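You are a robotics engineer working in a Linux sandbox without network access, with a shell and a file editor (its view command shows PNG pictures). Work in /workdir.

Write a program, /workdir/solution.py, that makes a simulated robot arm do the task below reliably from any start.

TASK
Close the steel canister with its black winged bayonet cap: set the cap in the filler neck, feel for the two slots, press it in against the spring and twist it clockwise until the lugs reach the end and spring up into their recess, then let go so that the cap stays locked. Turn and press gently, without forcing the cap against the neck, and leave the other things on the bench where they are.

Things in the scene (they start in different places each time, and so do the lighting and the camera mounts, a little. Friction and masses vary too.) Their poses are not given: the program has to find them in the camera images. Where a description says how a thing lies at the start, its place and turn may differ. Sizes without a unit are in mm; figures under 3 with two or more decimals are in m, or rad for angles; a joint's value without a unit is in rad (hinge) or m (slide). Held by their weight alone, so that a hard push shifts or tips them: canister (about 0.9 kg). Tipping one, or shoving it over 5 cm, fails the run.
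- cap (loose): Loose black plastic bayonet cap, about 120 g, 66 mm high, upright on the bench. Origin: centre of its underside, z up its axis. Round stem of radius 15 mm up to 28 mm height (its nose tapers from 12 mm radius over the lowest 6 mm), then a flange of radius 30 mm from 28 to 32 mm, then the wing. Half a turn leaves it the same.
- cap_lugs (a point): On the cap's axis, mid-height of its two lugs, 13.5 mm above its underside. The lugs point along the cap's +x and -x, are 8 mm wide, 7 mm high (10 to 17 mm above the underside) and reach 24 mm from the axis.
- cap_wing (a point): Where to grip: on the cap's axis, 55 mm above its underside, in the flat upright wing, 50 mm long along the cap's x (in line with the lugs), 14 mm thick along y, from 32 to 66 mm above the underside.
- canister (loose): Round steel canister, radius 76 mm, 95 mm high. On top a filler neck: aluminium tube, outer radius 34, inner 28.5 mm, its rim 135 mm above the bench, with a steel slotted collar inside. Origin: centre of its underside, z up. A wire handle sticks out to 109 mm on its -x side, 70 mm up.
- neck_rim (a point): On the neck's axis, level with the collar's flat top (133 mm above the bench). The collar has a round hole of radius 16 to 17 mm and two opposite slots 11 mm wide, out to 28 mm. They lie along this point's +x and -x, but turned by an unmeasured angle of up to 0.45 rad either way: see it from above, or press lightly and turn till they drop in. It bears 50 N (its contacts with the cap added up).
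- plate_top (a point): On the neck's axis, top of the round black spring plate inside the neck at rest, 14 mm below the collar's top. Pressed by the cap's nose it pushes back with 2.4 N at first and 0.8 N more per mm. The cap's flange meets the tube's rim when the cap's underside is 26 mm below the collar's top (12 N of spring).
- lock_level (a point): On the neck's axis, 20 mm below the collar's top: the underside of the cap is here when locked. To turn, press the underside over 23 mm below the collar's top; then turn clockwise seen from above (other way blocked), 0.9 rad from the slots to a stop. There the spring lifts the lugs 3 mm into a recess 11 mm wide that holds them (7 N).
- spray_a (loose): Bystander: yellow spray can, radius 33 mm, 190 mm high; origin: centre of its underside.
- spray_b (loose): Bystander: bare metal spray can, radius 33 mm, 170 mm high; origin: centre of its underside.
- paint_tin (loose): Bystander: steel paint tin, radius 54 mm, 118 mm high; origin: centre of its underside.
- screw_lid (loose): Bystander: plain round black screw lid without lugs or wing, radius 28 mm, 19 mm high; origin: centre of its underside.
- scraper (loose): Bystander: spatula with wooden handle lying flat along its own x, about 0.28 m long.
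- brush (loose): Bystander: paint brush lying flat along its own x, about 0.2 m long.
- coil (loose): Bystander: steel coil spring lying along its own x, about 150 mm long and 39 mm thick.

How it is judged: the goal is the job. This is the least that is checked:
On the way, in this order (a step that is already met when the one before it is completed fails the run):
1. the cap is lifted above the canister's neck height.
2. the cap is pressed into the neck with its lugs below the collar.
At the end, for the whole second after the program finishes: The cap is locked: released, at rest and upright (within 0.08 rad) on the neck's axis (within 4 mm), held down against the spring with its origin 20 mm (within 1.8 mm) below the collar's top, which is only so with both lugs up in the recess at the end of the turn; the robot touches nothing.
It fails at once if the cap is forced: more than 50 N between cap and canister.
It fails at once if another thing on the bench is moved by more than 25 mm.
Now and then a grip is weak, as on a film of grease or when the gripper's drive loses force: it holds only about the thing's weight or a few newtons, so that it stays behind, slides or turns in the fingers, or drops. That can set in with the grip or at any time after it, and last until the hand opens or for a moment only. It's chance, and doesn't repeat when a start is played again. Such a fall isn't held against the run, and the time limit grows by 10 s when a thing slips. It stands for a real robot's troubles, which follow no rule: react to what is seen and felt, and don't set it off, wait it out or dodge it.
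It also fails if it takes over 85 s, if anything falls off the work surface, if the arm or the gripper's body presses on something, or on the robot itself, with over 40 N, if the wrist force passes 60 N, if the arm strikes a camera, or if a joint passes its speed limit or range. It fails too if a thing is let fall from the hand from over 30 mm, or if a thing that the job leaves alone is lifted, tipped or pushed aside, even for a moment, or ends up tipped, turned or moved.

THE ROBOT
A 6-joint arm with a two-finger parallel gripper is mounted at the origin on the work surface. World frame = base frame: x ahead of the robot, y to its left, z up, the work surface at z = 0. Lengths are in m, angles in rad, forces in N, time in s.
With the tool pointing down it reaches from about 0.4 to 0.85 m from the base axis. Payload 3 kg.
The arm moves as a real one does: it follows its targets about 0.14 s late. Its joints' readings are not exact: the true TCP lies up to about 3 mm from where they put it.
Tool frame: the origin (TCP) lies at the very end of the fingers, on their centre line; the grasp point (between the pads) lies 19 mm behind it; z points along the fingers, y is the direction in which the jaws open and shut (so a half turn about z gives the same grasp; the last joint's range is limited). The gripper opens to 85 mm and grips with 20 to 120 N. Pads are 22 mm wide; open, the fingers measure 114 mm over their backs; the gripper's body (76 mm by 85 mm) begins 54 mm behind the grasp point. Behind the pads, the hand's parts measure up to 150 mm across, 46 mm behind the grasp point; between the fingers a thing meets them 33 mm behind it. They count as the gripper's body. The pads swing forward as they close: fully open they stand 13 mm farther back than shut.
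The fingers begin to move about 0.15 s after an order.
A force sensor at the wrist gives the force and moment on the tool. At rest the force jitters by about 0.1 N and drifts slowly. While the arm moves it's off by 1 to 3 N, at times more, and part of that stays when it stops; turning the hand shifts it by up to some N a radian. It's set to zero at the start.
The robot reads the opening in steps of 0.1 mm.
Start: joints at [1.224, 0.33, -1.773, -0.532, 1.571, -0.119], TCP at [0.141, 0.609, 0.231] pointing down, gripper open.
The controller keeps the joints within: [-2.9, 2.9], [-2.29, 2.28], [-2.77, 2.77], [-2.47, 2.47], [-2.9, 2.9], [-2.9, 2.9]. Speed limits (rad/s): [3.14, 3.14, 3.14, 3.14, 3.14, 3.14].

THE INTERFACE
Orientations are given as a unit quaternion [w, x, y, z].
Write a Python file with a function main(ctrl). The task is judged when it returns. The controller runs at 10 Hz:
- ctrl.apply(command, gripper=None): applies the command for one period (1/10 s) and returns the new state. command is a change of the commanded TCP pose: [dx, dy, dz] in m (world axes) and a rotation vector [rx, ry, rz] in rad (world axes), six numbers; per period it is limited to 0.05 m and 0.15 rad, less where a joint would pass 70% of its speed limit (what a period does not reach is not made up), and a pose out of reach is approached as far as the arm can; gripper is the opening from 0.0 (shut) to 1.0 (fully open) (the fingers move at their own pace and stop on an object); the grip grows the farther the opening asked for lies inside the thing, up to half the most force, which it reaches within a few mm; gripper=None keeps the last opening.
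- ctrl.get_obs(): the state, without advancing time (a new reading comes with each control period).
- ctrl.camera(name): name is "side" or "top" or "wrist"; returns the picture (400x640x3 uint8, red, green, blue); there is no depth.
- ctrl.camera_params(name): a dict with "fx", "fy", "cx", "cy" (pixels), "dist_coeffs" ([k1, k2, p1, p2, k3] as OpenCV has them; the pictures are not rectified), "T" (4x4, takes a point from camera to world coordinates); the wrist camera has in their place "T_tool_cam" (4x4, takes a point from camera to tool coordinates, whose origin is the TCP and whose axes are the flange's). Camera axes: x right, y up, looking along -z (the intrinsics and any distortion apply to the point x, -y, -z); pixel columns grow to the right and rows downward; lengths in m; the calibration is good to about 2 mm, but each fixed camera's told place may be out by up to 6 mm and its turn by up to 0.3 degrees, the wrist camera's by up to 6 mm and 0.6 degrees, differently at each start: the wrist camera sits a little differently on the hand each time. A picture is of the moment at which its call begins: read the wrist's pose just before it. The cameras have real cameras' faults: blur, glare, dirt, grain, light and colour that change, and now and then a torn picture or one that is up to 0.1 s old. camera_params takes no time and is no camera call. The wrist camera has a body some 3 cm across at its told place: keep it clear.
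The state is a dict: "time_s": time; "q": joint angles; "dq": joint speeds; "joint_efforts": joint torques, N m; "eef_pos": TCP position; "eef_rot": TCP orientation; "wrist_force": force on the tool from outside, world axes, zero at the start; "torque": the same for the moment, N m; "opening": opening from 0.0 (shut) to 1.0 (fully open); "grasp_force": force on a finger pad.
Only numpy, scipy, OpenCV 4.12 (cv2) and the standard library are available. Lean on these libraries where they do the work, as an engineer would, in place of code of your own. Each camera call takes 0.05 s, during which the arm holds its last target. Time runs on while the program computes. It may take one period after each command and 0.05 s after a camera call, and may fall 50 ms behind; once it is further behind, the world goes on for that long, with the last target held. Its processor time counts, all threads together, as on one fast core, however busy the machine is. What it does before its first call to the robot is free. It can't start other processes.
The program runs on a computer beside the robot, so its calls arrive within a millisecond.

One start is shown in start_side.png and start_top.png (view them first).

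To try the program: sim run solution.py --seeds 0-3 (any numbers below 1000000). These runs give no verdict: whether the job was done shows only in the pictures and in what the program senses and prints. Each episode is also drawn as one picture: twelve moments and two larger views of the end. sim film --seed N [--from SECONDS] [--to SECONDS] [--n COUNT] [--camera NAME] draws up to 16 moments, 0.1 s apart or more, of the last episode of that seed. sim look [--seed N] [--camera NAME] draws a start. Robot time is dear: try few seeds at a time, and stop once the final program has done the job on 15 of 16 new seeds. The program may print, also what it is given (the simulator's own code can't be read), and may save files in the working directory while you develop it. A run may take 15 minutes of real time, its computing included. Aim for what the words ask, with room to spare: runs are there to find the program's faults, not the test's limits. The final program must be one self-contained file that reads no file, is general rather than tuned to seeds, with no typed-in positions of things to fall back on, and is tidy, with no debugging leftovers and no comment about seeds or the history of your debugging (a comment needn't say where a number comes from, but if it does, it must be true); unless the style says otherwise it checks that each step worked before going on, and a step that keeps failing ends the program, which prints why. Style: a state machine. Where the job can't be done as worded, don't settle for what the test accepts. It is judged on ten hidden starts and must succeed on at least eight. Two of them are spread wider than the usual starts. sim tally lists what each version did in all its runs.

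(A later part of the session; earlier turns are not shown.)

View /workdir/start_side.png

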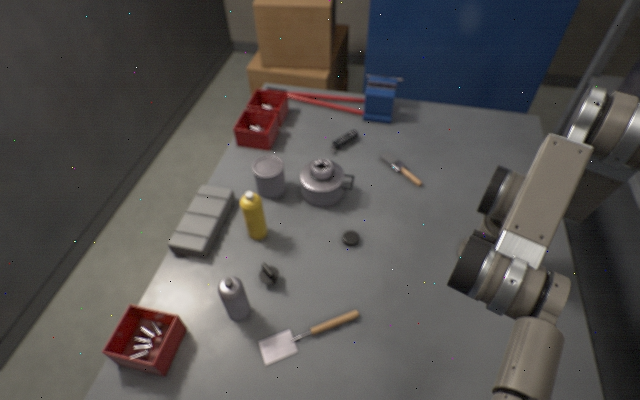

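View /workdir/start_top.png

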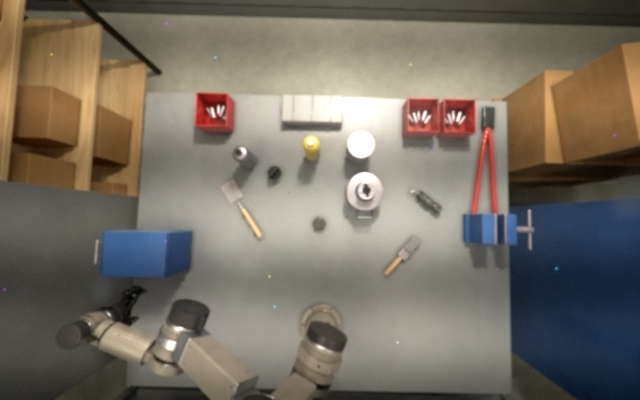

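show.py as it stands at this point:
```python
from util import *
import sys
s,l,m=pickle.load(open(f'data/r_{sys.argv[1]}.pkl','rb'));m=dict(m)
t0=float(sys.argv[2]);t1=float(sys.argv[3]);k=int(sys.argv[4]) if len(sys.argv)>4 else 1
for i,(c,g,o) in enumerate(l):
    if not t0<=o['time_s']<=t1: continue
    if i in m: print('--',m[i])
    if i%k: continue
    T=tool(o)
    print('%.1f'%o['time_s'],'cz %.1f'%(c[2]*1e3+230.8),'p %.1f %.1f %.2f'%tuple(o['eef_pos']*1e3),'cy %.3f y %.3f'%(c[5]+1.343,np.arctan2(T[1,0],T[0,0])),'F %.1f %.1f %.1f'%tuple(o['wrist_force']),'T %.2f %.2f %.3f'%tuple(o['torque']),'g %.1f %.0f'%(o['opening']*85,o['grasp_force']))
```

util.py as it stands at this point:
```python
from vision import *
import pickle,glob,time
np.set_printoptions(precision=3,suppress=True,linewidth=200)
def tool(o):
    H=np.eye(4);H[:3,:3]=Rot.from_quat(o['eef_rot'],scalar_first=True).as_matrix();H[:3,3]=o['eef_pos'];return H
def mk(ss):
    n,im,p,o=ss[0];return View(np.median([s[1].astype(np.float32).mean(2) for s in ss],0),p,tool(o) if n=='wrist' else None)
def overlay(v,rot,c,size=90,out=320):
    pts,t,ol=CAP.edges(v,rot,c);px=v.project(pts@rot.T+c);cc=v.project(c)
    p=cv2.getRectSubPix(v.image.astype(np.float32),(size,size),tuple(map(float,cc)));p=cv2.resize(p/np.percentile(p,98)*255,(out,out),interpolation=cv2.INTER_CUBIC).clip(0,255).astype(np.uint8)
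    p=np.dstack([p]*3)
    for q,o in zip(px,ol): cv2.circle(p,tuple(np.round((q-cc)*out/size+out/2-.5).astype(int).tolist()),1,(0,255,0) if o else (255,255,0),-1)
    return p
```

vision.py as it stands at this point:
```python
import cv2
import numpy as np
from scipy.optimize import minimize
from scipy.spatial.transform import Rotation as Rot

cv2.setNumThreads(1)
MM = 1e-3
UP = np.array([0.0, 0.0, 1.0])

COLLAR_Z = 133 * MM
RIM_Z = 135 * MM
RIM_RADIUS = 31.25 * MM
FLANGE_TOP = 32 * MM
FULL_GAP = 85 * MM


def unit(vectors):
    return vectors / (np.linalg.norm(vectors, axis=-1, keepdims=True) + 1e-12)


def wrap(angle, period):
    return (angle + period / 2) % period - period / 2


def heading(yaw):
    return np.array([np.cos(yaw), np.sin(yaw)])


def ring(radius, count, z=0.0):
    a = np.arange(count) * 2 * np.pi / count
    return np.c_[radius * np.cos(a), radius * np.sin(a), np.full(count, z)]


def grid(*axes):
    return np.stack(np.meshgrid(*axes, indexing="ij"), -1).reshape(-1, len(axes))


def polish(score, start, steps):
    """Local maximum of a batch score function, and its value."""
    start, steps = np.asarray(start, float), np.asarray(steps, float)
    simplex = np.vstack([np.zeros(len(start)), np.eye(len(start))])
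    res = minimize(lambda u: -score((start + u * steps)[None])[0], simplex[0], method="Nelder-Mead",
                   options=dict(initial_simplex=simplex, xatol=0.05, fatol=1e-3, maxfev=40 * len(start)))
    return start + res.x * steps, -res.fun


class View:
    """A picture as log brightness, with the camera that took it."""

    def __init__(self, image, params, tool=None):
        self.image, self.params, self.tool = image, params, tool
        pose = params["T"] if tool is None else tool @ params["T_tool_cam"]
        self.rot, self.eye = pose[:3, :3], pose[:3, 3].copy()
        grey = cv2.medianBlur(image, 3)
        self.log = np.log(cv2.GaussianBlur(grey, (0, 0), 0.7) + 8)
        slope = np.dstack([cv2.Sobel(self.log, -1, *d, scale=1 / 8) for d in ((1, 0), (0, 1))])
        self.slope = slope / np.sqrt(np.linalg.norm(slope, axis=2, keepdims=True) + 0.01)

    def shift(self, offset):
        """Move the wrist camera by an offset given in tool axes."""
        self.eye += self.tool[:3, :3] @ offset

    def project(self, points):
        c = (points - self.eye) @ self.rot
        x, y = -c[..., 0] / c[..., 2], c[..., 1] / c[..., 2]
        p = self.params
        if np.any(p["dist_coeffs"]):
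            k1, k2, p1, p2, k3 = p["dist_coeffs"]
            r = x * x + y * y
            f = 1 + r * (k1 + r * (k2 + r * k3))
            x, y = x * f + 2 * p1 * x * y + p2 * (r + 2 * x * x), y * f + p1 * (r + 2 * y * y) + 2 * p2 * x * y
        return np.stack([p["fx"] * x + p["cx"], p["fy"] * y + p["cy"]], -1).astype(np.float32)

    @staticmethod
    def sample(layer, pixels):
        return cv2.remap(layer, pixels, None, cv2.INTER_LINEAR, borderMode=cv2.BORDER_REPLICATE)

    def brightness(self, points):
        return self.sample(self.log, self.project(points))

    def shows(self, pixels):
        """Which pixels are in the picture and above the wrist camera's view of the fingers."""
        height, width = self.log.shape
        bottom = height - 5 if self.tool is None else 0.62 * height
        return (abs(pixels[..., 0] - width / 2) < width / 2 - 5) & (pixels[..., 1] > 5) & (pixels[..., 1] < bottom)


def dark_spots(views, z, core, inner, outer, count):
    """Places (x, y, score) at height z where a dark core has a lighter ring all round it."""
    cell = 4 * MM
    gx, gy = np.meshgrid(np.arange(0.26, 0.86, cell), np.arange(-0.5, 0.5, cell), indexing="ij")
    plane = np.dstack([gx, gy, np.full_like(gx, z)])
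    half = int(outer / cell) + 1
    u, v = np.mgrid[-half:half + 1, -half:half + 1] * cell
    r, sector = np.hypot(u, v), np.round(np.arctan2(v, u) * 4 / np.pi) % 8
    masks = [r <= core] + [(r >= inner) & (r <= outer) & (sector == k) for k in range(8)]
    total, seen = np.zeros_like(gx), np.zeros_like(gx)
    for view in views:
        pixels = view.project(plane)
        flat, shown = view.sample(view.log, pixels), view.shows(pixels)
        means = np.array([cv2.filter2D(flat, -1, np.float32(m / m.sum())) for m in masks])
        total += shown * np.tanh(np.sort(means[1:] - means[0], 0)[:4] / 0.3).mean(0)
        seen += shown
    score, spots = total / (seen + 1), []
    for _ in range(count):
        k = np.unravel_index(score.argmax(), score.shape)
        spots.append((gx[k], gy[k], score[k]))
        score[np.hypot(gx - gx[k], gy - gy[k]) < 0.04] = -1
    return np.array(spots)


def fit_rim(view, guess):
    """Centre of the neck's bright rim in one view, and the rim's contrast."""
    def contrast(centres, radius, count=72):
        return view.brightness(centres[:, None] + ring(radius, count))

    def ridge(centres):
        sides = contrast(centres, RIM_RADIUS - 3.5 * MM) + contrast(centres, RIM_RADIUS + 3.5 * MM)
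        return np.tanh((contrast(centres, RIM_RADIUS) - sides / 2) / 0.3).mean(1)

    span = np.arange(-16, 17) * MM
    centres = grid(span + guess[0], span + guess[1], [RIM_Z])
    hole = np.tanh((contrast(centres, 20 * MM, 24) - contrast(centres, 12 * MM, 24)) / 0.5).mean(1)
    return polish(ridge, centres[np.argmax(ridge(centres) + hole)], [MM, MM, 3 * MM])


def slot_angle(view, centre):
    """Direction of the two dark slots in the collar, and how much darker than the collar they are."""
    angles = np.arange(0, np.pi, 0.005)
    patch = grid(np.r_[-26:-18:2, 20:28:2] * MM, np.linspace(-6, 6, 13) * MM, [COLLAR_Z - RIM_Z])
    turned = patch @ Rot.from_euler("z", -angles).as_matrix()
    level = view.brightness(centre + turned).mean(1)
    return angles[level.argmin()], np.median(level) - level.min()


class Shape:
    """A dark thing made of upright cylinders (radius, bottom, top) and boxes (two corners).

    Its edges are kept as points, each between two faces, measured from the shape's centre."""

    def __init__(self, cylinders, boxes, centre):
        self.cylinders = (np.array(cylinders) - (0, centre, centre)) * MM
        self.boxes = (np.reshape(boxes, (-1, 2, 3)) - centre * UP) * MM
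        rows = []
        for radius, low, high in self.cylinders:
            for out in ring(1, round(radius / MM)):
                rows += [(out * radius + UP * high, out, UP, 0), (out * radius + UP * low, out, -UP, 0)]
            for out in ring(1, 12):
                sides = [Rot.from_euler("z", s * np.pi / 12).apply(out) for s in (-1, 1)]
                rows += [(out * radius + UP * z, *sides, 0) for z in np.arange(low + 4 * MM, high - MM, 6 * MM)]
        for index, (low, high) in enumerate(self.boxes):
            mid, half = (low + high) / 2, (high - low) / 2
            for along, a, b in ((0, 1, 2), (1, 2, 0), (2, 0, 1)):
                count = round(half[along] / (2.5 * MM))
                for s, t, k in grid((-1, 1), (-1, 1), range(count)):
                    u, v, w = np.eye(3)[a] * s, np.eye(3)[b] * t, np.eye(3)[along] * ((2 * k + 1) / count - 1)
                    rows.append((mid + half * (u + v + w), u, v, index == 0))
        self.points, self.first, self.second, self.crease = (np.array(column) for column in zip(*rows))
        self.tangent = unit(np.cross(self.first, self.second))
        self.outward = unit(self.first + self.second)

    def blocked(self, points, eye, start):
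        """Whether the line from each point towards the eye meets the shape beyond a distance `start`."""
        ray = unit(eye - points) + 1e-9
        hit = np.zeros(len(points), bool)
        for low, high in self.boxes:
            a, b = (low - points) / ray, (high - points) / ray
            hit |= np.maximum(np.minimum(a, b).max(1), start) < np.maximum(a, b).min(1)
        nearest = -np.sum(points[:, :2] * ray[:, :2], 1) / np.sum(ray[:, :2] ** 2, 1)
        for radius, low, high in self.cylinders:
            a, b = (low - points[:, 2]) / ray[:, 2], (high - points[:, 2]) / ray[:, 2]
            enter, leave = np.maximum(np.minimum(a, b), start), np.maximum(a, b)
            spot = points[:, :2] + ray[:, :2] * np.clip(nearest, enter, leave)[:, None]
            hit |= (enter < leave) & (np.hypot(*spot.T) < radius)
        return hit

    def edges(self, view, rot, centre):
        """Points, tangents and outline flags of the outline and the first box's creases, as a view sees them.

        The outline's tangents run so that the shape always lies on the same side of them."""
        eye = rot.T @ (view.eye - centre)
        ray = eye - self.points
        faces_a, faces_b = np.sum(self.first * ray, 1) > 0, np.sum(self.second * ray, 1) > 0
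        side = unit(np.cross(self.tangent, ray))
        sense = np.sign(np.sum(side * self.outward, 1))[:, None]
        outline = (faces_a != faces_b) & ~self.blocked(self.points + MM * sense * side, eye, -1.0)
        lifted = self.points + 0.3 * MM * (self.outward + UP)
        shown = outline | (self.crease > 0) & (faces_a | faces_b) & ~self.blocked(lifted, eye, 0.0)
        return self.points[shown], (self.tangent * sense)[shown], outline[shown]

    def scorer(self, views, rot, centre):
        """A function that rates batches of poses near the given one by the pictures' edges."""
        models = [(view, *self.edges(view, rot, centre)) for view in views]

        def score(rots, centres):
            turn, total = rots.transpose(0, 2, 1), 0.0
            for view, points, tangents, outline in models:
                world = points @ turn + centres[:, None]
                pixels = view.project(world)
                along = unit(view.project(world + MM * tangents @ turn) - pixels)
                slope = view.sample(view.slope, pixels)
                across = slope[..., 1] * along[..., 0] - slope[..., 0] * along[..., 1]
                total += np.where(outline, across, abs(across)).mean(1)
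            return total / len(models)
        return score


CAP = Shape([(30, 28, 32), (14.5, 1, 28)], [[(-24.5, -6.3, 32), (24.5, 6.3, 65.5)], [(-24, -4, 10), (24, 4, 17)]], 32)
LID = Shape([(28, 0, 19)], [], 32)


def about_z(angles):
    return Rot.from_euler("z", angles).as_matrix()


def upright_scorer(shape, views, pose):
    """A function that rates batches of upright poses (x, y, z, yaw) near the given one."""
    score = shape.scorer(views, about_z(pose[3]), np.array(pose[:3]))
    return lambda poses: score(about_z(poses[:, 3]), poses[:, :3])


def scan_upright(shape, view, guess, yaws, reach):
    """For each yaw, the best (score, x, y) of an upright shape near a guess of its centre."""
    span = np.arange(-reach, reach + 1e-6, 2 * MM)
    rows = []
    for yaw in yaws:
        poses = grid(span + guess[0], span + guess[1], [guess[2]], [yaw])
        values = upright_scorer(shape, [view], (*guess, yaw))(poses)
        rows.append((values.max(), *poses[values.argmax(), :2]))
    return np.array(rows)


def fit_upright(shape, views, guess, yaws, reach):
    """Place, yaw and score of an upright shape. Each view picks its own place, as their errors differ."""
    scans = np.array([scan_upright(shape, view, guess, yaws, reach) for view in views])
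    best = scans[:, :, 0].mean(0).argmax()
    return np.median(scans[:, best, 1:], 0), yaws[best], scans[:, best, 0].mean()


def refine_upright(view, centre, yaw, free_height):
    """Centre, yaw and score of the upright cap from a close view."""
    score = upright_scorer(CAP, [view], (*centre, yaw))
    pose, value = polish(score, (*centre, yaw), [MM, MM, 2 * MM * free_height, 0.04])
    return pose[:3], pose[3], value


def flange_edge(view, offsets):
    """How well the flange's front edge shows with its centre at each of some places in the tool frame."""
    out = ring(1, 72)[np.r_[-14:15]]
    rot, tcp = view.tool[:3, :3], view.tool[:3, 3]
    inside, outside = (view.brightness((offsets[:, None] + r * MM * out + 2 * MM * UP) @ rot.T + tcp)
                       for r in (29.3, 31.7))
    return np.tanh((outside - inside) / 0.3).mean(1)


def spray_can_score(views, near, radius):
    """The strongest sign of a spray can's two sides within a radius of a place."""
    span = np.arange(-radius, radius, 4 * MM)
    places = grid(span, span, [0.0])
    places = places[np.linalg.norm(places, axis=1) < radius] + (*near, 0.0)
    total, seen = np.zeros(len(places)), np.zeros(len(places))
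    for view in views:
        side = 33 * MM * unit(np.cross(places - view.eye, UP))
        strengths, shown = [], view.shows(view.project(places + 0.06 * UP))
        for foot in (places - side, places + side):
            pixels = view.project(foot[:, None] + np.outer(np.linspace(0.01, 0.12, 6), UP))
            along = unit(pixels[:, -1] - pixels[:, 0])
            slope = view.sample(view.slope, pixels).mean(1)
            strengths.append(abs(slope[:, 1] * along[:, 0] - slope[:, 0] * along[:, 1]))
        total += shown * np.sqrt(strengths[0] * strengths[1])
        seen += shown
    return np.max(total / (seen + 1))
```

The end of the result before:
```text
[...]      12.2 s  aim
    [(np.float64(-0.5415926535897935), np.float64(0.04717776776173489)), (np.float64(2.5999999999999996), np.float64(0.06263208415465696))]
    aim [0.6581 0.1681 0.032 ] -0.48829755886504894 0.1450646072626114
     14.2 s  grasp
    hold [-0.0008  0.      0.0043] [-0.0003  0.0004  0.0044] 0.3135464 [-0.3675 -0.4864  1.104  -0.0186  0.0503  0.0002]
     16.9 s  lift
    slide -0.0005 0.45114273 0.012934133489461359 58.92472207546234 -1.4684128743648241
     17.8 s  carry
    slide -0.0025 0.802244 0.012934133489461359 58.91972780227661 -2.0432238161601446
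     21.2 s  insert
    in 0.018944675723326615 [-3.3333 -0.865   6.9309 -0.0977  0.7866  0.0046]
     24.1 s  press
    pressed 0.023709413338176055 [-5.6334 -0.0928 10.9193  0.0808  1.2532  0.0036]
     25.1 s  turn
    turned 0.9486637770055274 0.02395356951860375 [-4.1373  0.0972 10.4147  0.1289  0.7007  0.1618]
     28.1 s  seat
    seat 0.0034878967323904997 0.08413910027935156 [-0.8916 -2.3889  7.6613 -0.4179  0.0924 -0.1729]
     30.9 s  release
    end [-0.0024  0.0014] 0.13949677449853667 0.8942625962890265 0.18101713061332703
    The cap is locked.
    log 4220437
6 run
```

```bash
cd /workdir; ls -t pics | head -3; python3 show.py 4084740 17.3 22; python3 show.py 4436306 22 27 2; python3 - <<'E'
from util import *
r=[]
for k in (4127338,4216310,4487976,4084740,4436306,4220437):
    s,l,m=pickle.load(open(f'data/r_{k}.pkl','rb'));q=[]
    for i in (-15,-12,-6,-3):
        p=np.median([x[1] for x in s[i:][:3]],0)[140:330,190:380];q.append(cv2.resize((p/np.percentile(p,98)).clip(0,1)**.7*255,(320,320),interpolation=cv2.INTER_CUBIC))
    r.append(np.vstack(q))
cv2.imwrite('m.png',np.hstack(r)[...,::-1].clip(0,255).astype(np.uint8))
E
```

View /workdir/m.png

```text
film_23_9.png
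film_23_8.png
film_23_7.png
17.3 cz 45.9 p 628.1 38.9 55.56 cy 2.587 y 2.587 F -0.4 -0.1 0.4 T -0.00 0.03 0.000 g 26.0 0
17.4 cz 40.8 p 628.0 38.9 48.86 cy 2.587 y 2.587 F -0.6 -0.1 -0.0 T -0.00 0.01 -0.005 g 26.0 0
17.5 cz 37.3 p 628.0 38.9 43.27 cy 2.587 y 2.587 F -0.8 0.3 -0.7 T 0.00 0.02 0.003 g 26.0 0
17.6 cz 35.6 p 627.9 39.0 39.20 cy 2.587 y 2.587 F -0.5 0.3 0.1 T 0.01 0.01 -0.004 g 26.0 0
17.7 cz 35.6 p 627.8 38.9 36.87 cy 2.587 y 2.587 F -0.6 0.2 -0.3 T -0.00 0.01 -0.015 g 26.0 0
17.8 cz 35.6 p 627.8 39.0 36.07 cy 2.587 y 2.587 F -0.7 0.3 -0.3 T 0.01 0.01 -0.003 g 26.0 0
17.9 cz 35.6 p 627.8 39.0 35.93 cy 2.587 y 2.587 F -0.7 0.6 -0.2 T 0.01 0.02 -0.004 g 26.0 0
18.0 cz 35.6 p 627.8 39.0 35.87 cy 2.587 y 2.587 F -0.9 0.5 0.0 T -0.00 0.01 -0.015 g 26.0 0
18.1 cz 35.6 p 627.8 39.0 35.86 cy 2.587 y 2.587 F -0.8 0.4 -0.1 T 0.01 0.01 -0.017 g 20.1 0
18.2 cz 35.6 p 627.9 38.9 35.98 cy 2.587 y 2.587 F -0.4 -0.2 1.4 T -0.09 0.00 0.000 g 12.9 60
18.3 cz 35.6 p 627.9 38.9 36.00 cy 2.587 y 2.587 F -0.6 -0.1 1.2 T -0.05 -0.02 -0.013 g 12.9 60
18.4 cz 35.6 p 627.9 38.9 35.96 cy 2.587 y 2.587 F -1.0 0.4 -1.6 T 0.01 0.04 0.001 g 13.5 26
-- lift
18.7 cz 36.7 p 627.9 38.9 35.96 cy 2.587 y 2.587 F -0.6 0.1 -0.2 T 0.00 0.01 -0.008 g 13.8 3
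18.8 cz 38.9 p 627.9 38.9 35.99 cy 2.587 y 2.587 F -0.6 0.2 -0.3 T 0.01 -0.00 0.011 g 13.8 3
18.9 cz 42.2 p 627.8 38.9 36.10 cy 2.587 y 2.587 F -0.0 0.4 -0.2 T 0.04 -0.05 0.003 g 13.8 3
19.0 cz 44.5 p 627.4 39.0 38.67 cy 2.587 y 2.587 F -0.7 -0.1 -0.3 T -0.02 0.02 0.004 g 13.8 3
19.1 cz 45.6 p 627.7 38.9 42.16 cy 2.587 y 2.587 F -0.4 0.0 -0.3 T -0.06 0.05 -0.004 g 13.8 2
19.2 cz 45.6 p 627.9 38.9 44.41 cy 2.587 y 2.587 F -0.4 -0.1 -0.5 T -0.07 0.04 -0.004 g 13.8 2
19.3 cz 45.6 p 628.0 38.9 45.40 cy 2.587 y 2.587 F -0.7 0.1 -0.2 T -0.06 0.06 -0.008 g 13.8 3
19.4 cz 45.6 p 628.1 38.9 45.77 cy 2.587 y 2.587 F -0.7 0.3 -0.4 T -0.04 0.05 -0.008 g 13.8 3
-- put_down
19.6 cz 45.6 p 628.1 39.0 46.07 cy 2.587 y 2.587 F -0.8 0.2 -0.5 T -0.04 0.05 -0.013 g 13.8 3
19.7 cz 45.6 p 628.1 38.9 46.08 cy 2.587 y 2.587 F -0.8 0.2 -0.5 T -0.07 0.06 -0.019 g 13.8 3
19.8 cz 45.6 p 628.1 38.9 46.07 cy 2.587 y 2.587 F -0.7 0.2 -0.5 T -0.04 0.05 0.000 g 13.8 3
19.9 cz 44.6 p 628.1 38.9 46.07 cy 2.587 y 2.587 F -0.8 0.3 -0.5 T -0.05 0.05 -0.011 g 13.8 3
20.0 cz 43.6 p 628.1 38.9 46.10 cy 2.587 y 2.587 F -0.8 0.2 -0.4 T -0.05 0.06 -0.019 g 13.8 3
20.1 cz 42.6 p 628.1 38.9 46.08 cy 2.587 y 2.587 F -0.8 0.3 -0.4 T -0.05 0.05 -0.009 g 13.8 3
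20.2 cz 41.6 p 628.1 38.9 45.85 cy 2.587 y 2.587 F -0.9 0.8 -0.2 T -0.02 0.06 -0.011 g 13.8 3
20.3 cz 40.6 p 628.2 38.9 44.47 cy 2.587 y 2.587 F -1.0 0.3 0.1 T -0.07 0.06 -0.017 g 13.8 3
20.4 cz 39.6 p 628.1 38.9 42.64 cy 2.587 y 2.587 F -0.8 0.6 0.3 T -0.00 0.02 -0.002 g 13.8 3
20.5 cz 38.6 p 628.0 38.9 41.03 cy 2.587 y 2.587 F -0.5 0.5 0.5 T 0.06 -0.02 -0.006 g 13.8 3
20.6 cz 37.6 p 627.9 38.9 39.65 cy 2.587 y 2.587 F -0.4 0.3 0.3 T 0.07 -0.01 -0.003 g 13.8 4
20.7 cz 36.6 p 627.8 38.9 38.42 cy 2.587 y 2.587 F -0.7 0.5 0.3 T 0.06 -0.02 0.006 g 13.8 3
20.8 cz 35.6 p 627.8 38.9 37.26 cy 2.587 y 2.587 F -0.4 0.7 0.6 T 0.06 -0.01 0.010 g 13.8 3
20.9 cz 34.6 p 627.7 39.0 36.18 cy 2.587 y 2.587 F -0.6 0.8 0.5 T 0.07 -0.03 0.003 g 13.8 3
21.0 cz 34.6 p 627.7 39.0 35.27 cy 2.587 y 2.587 F -0.5 0.9 0.2 T 0.07 -0.03 -0.003 g 13.8 3
21.1 cz 34.6 p 627.6 38.9 34.85 cy 2.587 y 2.587 F -1.0 0.3 0.0 T 0.01 0.03 -0.001 g 19.8 0
21.2 cz 34.6 p 627.7 38.9 34.79 cy 2.587 y 2.587 F -0.9 0.2 0.2 T -0.01 0.01 -0.006 g 34.6 0
21.3 cz 34.6 p 627.7 39.0 34.78 cy 2.587 y 2.587 F -0.9 0.1 0.2 T 0.01 0.02 -0.015 g 49.0 0
21.4 cz 34.6 p 627.7 39.0 34.79 cy 2.587 y 2.587 F -0.8 0.2 0.2 T 0.01 0.01 -0.016 g 50.0 0
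21.5 cz 50.9 p 627.7 39.0 35.08 cy 2.587 y 2.587 F -1.9 0.2 -2.7 T -0.01 0.10 0.000 g 50.0 0
21.6 cz 83.7 p 627.5 39.0 45.86 cy 2.587 y 2.587 F -0.8 -0.2 -2.9 T 0.00 0.00 -0.009 g 50.0 0
21.7 cz 100.1 p 626.9 39.0 68.09 cy 2.587 y 2.587 F -0.9 -0.9 -0.3 T 0.00 0.02 -0.008 g 50.0 0
-- aim
21.8 cz 100.1 p 629.0 38.9 86.84 cy 2.587 y 2.587 F -1.3 -0.4 1.1 T 0.02 0.05 0.004 g 50.0 0
21.9 cz 102.1 p 635.1 38.4 94.00 cy 2.587 y 2.587 F -0.2 0.8 0.0 T 0.05 -0.02 -0.001 g 55.9 0
-- insert
22.2 cz 174.1 p 514.2 -49.0 174.89 cy 0.685 y 0.685 F -0.7 0.6 -0.9 T -0.01 0.01 -0.027 g 13.0 59
22.4 cz 173.1 p 514.1 -49.0 174.61 cy 0.685 y 0.685 F -0.5 0.6 -1.0 T 0.00 0.01 -0.011 g 13.0 59
22.6 cz 171.1 p 514.0 -49.0 172.98 cy 0.685 y 0.685 F -0.3 0.8 -1.0 T -0.01 -0.01 -0.020 g 13.0 59
22.8 cz 169.1 p 514.0 -49.0 170.98 cy 0.685 y 0.685 F -0.5 0.5 -0.9 T -0.00 0.00 -0.013 g 13.0 59
23.0 cz 167.1 p 514.0 -49.0 168.96 cy 0.685 y 0.685 F -0.5 0.9 -0.9 T 0.01 0.01 0.002 g 13.0 59
23.2 cz 165.1 p 514.0 -49.0 166.97 cy 0.685 y 0.685 F -0.6 0.9 -0.9 T -0.01 0.00 -0.029 g 13.3 45
23.4 cz 163.1 p 514.0 -49.0 164.97 cy 0.685 y 0.685 F -0.6 0.9 -1.1 T 0.02 -0.00 -0.026 g 13.6 19
23.6 cz 161.1 p 514.0 -49.0 162.96 cy 0.685 y 0.685 F -0.5 0.7 -0.8 T -0.00 0.00 -0.001 g 13.6 19
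23.8 cz 159.1 p 514.0 -49.0 160.97 cy 0.685 y 0.685 F -0.4 0.9 -0.9 T -0.00 0.01 -0.012 g 13.6 19
24.0 cz 157.1 p 514.0 -49.0 158.95 cy 0.685 y 0.685 F -0.5 0.7 -0.9 T -0.01 0.01 -0.010 g 13.6 19
24.2 cz 155.1 p 514.0 -49.0 156.95 cy 0.685 y 0.685 F -0.5 0.6 -0.8 T -0.01 0.01 -0.005 g 13.6 19
24.4 cz 153.1 p 514.0 -49.0 154.98 cy 0.685 y 0.685 F -1.0 1.1 -0.3 T 0.01 0.02 -0.010 g 13.6 20
24.6 cz 151.1 p 514.1 -49.0 153.16 cy 0.685 y 0.685 F -1.2 2.0 1.9 T 0.24 0.20 -0.027 g 13.6 19
24.8 cz 149.1 p 514.1 -49.0 151.05 cy 0.685 y 0.685 F -1.4 1.4 1.9 T 0.17 0.13 -0.031 g 13.6 19
-- press
25.0 cz 147.5 p 514.1 -49.0 149.18 cy 0.685 y 0.685 F -0.8 1.8 2.2 T 0.16 0.14 -0.043 g 13.7 19
25.2 cz 145.9 p 514.1 -49.0 147.61 cy 0.685 y 0.685 F -1.6 2.0 3.5 T 0.23 0.26 -0.015 g 13.7 20
25.4 cz 144.3 p 514.1 -49.0 146.03 cy 0.685 y 0.685 F -1.9 2.1 4.8 T 0.29 0.36 -0.017 g 13.7 19
25.6 cz 142.7 p 514.1 -49.0 144.47 cy 0.685 y 0.685 F -2.6 2.3 5.9 T 0.38 0.48 -0.008 g 13.7 20
25.8 cz 141.1 p 514.2 -49.0 142.94 cy 0.685 y 0.685 F -3.2 2.9 7.0 T 0.44 0.60 -0.016 g 13.7 20
26.0 cz 140.0 p 514.2 -48.9 141.51 cy 0.685 y 0.685 F -3.6 2.9 8.5 T 0.48 0.70 -0.028 g 13.7 19
26.2 cz 139.4 p 514.3 -48.9 140.73 cy 0.685 y 0.685 F -4.0 2.8 9.1 T 0.48 0.73 -0.009 g 13.7 19
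26.4 cz 138.8 p 514.3 -48.8 140.17 cy 0.685 y 0.685 F -3.6 2.8 9.3 T 0.49 0.75 -0.009 g 13.7 19
26.6 cz 138.2 p 514.4 -48.8 139.58 cy 0.685 y 0.685 F -4.1 3.2 9.8 T 0.51 0.81 -0.017 g 13.7 19
-- turn
26.8 cz 137.9 p 514.4 -48.8 139.07 cy 0.670 y 0.684 F -4.3 3.4 10.4 T 0.58 0.83 -0.019 g 13.7 19
27.0 cz 137.9 p 514.5 -48.9 139.06 cy 0.640 y 0.661 F -2.8 1.8 10.2 T 0.24 0.46 0.035 g 13.7 19
```

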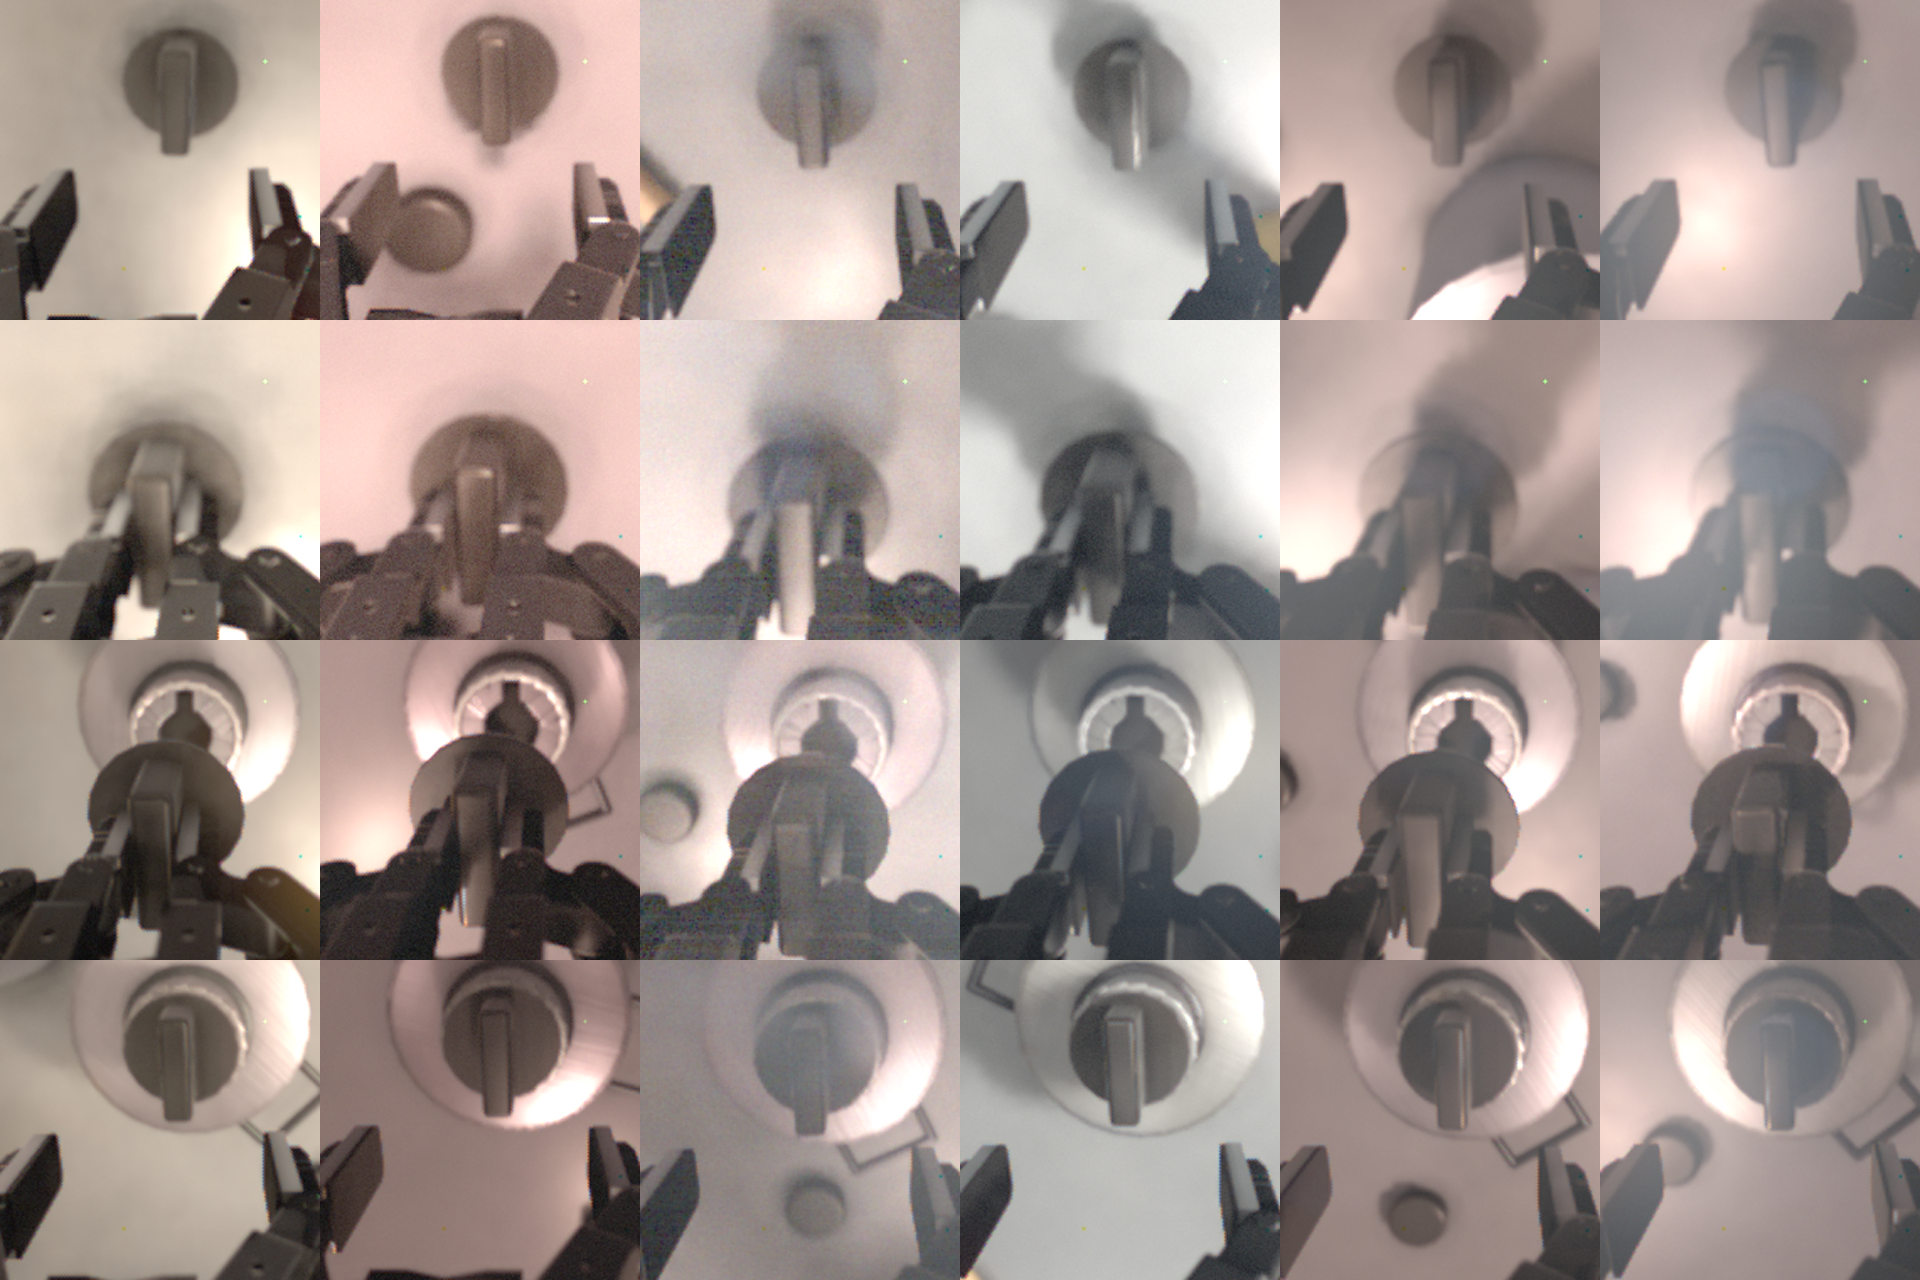

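```bash
cd /workdir; python3 - <<'E'
s=open('vision.py').read()
a=s.index('def flange_edge');b=s.index('def spray_can_score')
s=s[:a]+'''def fit_held_cap(view):
    """Where the held cap's centre is in the tool frame, from the part of its flange that the fingers leave in sight."""
    axes, tcp = view.tool[:3, :3], view.tool[:3, 3]
    rot = axes @ np.diag([1.0, -1.0, -1.0])
    edges = CAP.scorer([view], rot, tcp + axes[:, 2] * 5 * MM,
                       keep=lambda p: (p[:, 0] > -6 * MM) & (np.hypot(p[:, 0], p[:, 1]) > 29 * MM))

    def score(offsets):
        return edges(rot[None], offsets @ axes.T + tcp)

    offsets = grid(np.arange(-7, 7, 0.7) * MM, [-MM, 0.0, MM], np.arange(-1, 34) * MM)
    return polish(score, offsets[score(offsets).argmax()], [0.5 * MM, 0.5 * MM, MM])


'''+s[b:]
s=s.replace('''    def scorer(self, views, rot, centre):
        """A function that rates batches of poses near the given one by the pictures' edges."""
        models = [(view, *self.edges(view, rot, centre)) for view in views]
''','''    def scorer(self, views, rot, centre, keep=None):
        """A function that rates batches of poses near the given one by the pictures' edges."""
        models = []
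        for view in views:
            edges = self.edges(view, rot, centre)
            models.append((view, *(column[keep(edges[0])] if keep else column for column in edges)))
''').replace("ring(1, round(radius / MM))","ring(1, round(1.2 * radius / MM))")
open('vision.py','w').write(s)
E
cat > t2.py <<'E'
from util import *
off={4127338:(-.6,1.1,-7.3),4216310:(-3.8,-.7,-4.9),4487976:(-.3,-.8,4),4084740:(.4,2.7,-.4),4436306:(1.3,2.7,-.2),4220437:(-.2,-1.7,-.9)}
r=[]
for k,o in off.items():
    s,l,m=pickle.load(open(f'data/r_{k}.pkl','rb'));q=[]
    for i in (-12,-9,-6)+((-18,) if k==4084740 else ()):
        v=mk(s[i:][:3]);v.shift(np.array(o)*MM);t=time.time()
        p,sc=fit_held_cap(v);print(k,i,p*1e3,round(sc,2),round(time.time()-t,3))
E
python3 t2.py
```

```text
4127338 -12 [-2.856  0.151  7.589] 0.27 0.015
4127338 -9 [-2.935  0.159  7.532] 0.29 0.013
4127338 -6 [-2.998  0.035  7.08 ] 0.5 0.01
4216310 -12 [-2.84  -0.562  8.039] 0.33 0.013
4216310 -9 [-2.645 -0.561  8.235] 0.35 0.013
4216310 -6 [-1.894 -0.052  5.07 ] 0.42 0.013
4487976 -12 [-4.712 -0.062 10.042] 0.25 0.013
4487976 -9 [-4.927 -0.032 10.388] 0.29 0.013
4487976 -6 [-4.689 -0.056  9.853] 0.44 0.013
4084740 -12 [-3.535 -0.231 10.382] 0.3 0.013
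4084740 -9 [-3.559 -0.254 10.419] 0.33 0.012
4084740 -6 [-2.288  0.074  7.231] 0.38 0.012
4084740 -18 [-3.107 -0.079 19.499] 0.28 0.013
4436306 -12 [-1.706 -0.589  7.311] 0.2 0.014
4436306 -9 [-2.006 -0.613  7.658] 0.25 0.008
4436306 -6 [-2.249 -0.522  7.767] 0.4 0.009
4220437 -12 [-0.754 -0.184  4.151] 0.15 0.009
4220437 -9 [-1.49  -0.389  6.22 ] 0.19 0.009
4220437 -6 [-2.719 -0.161  8.026] 0.41 0.008
```

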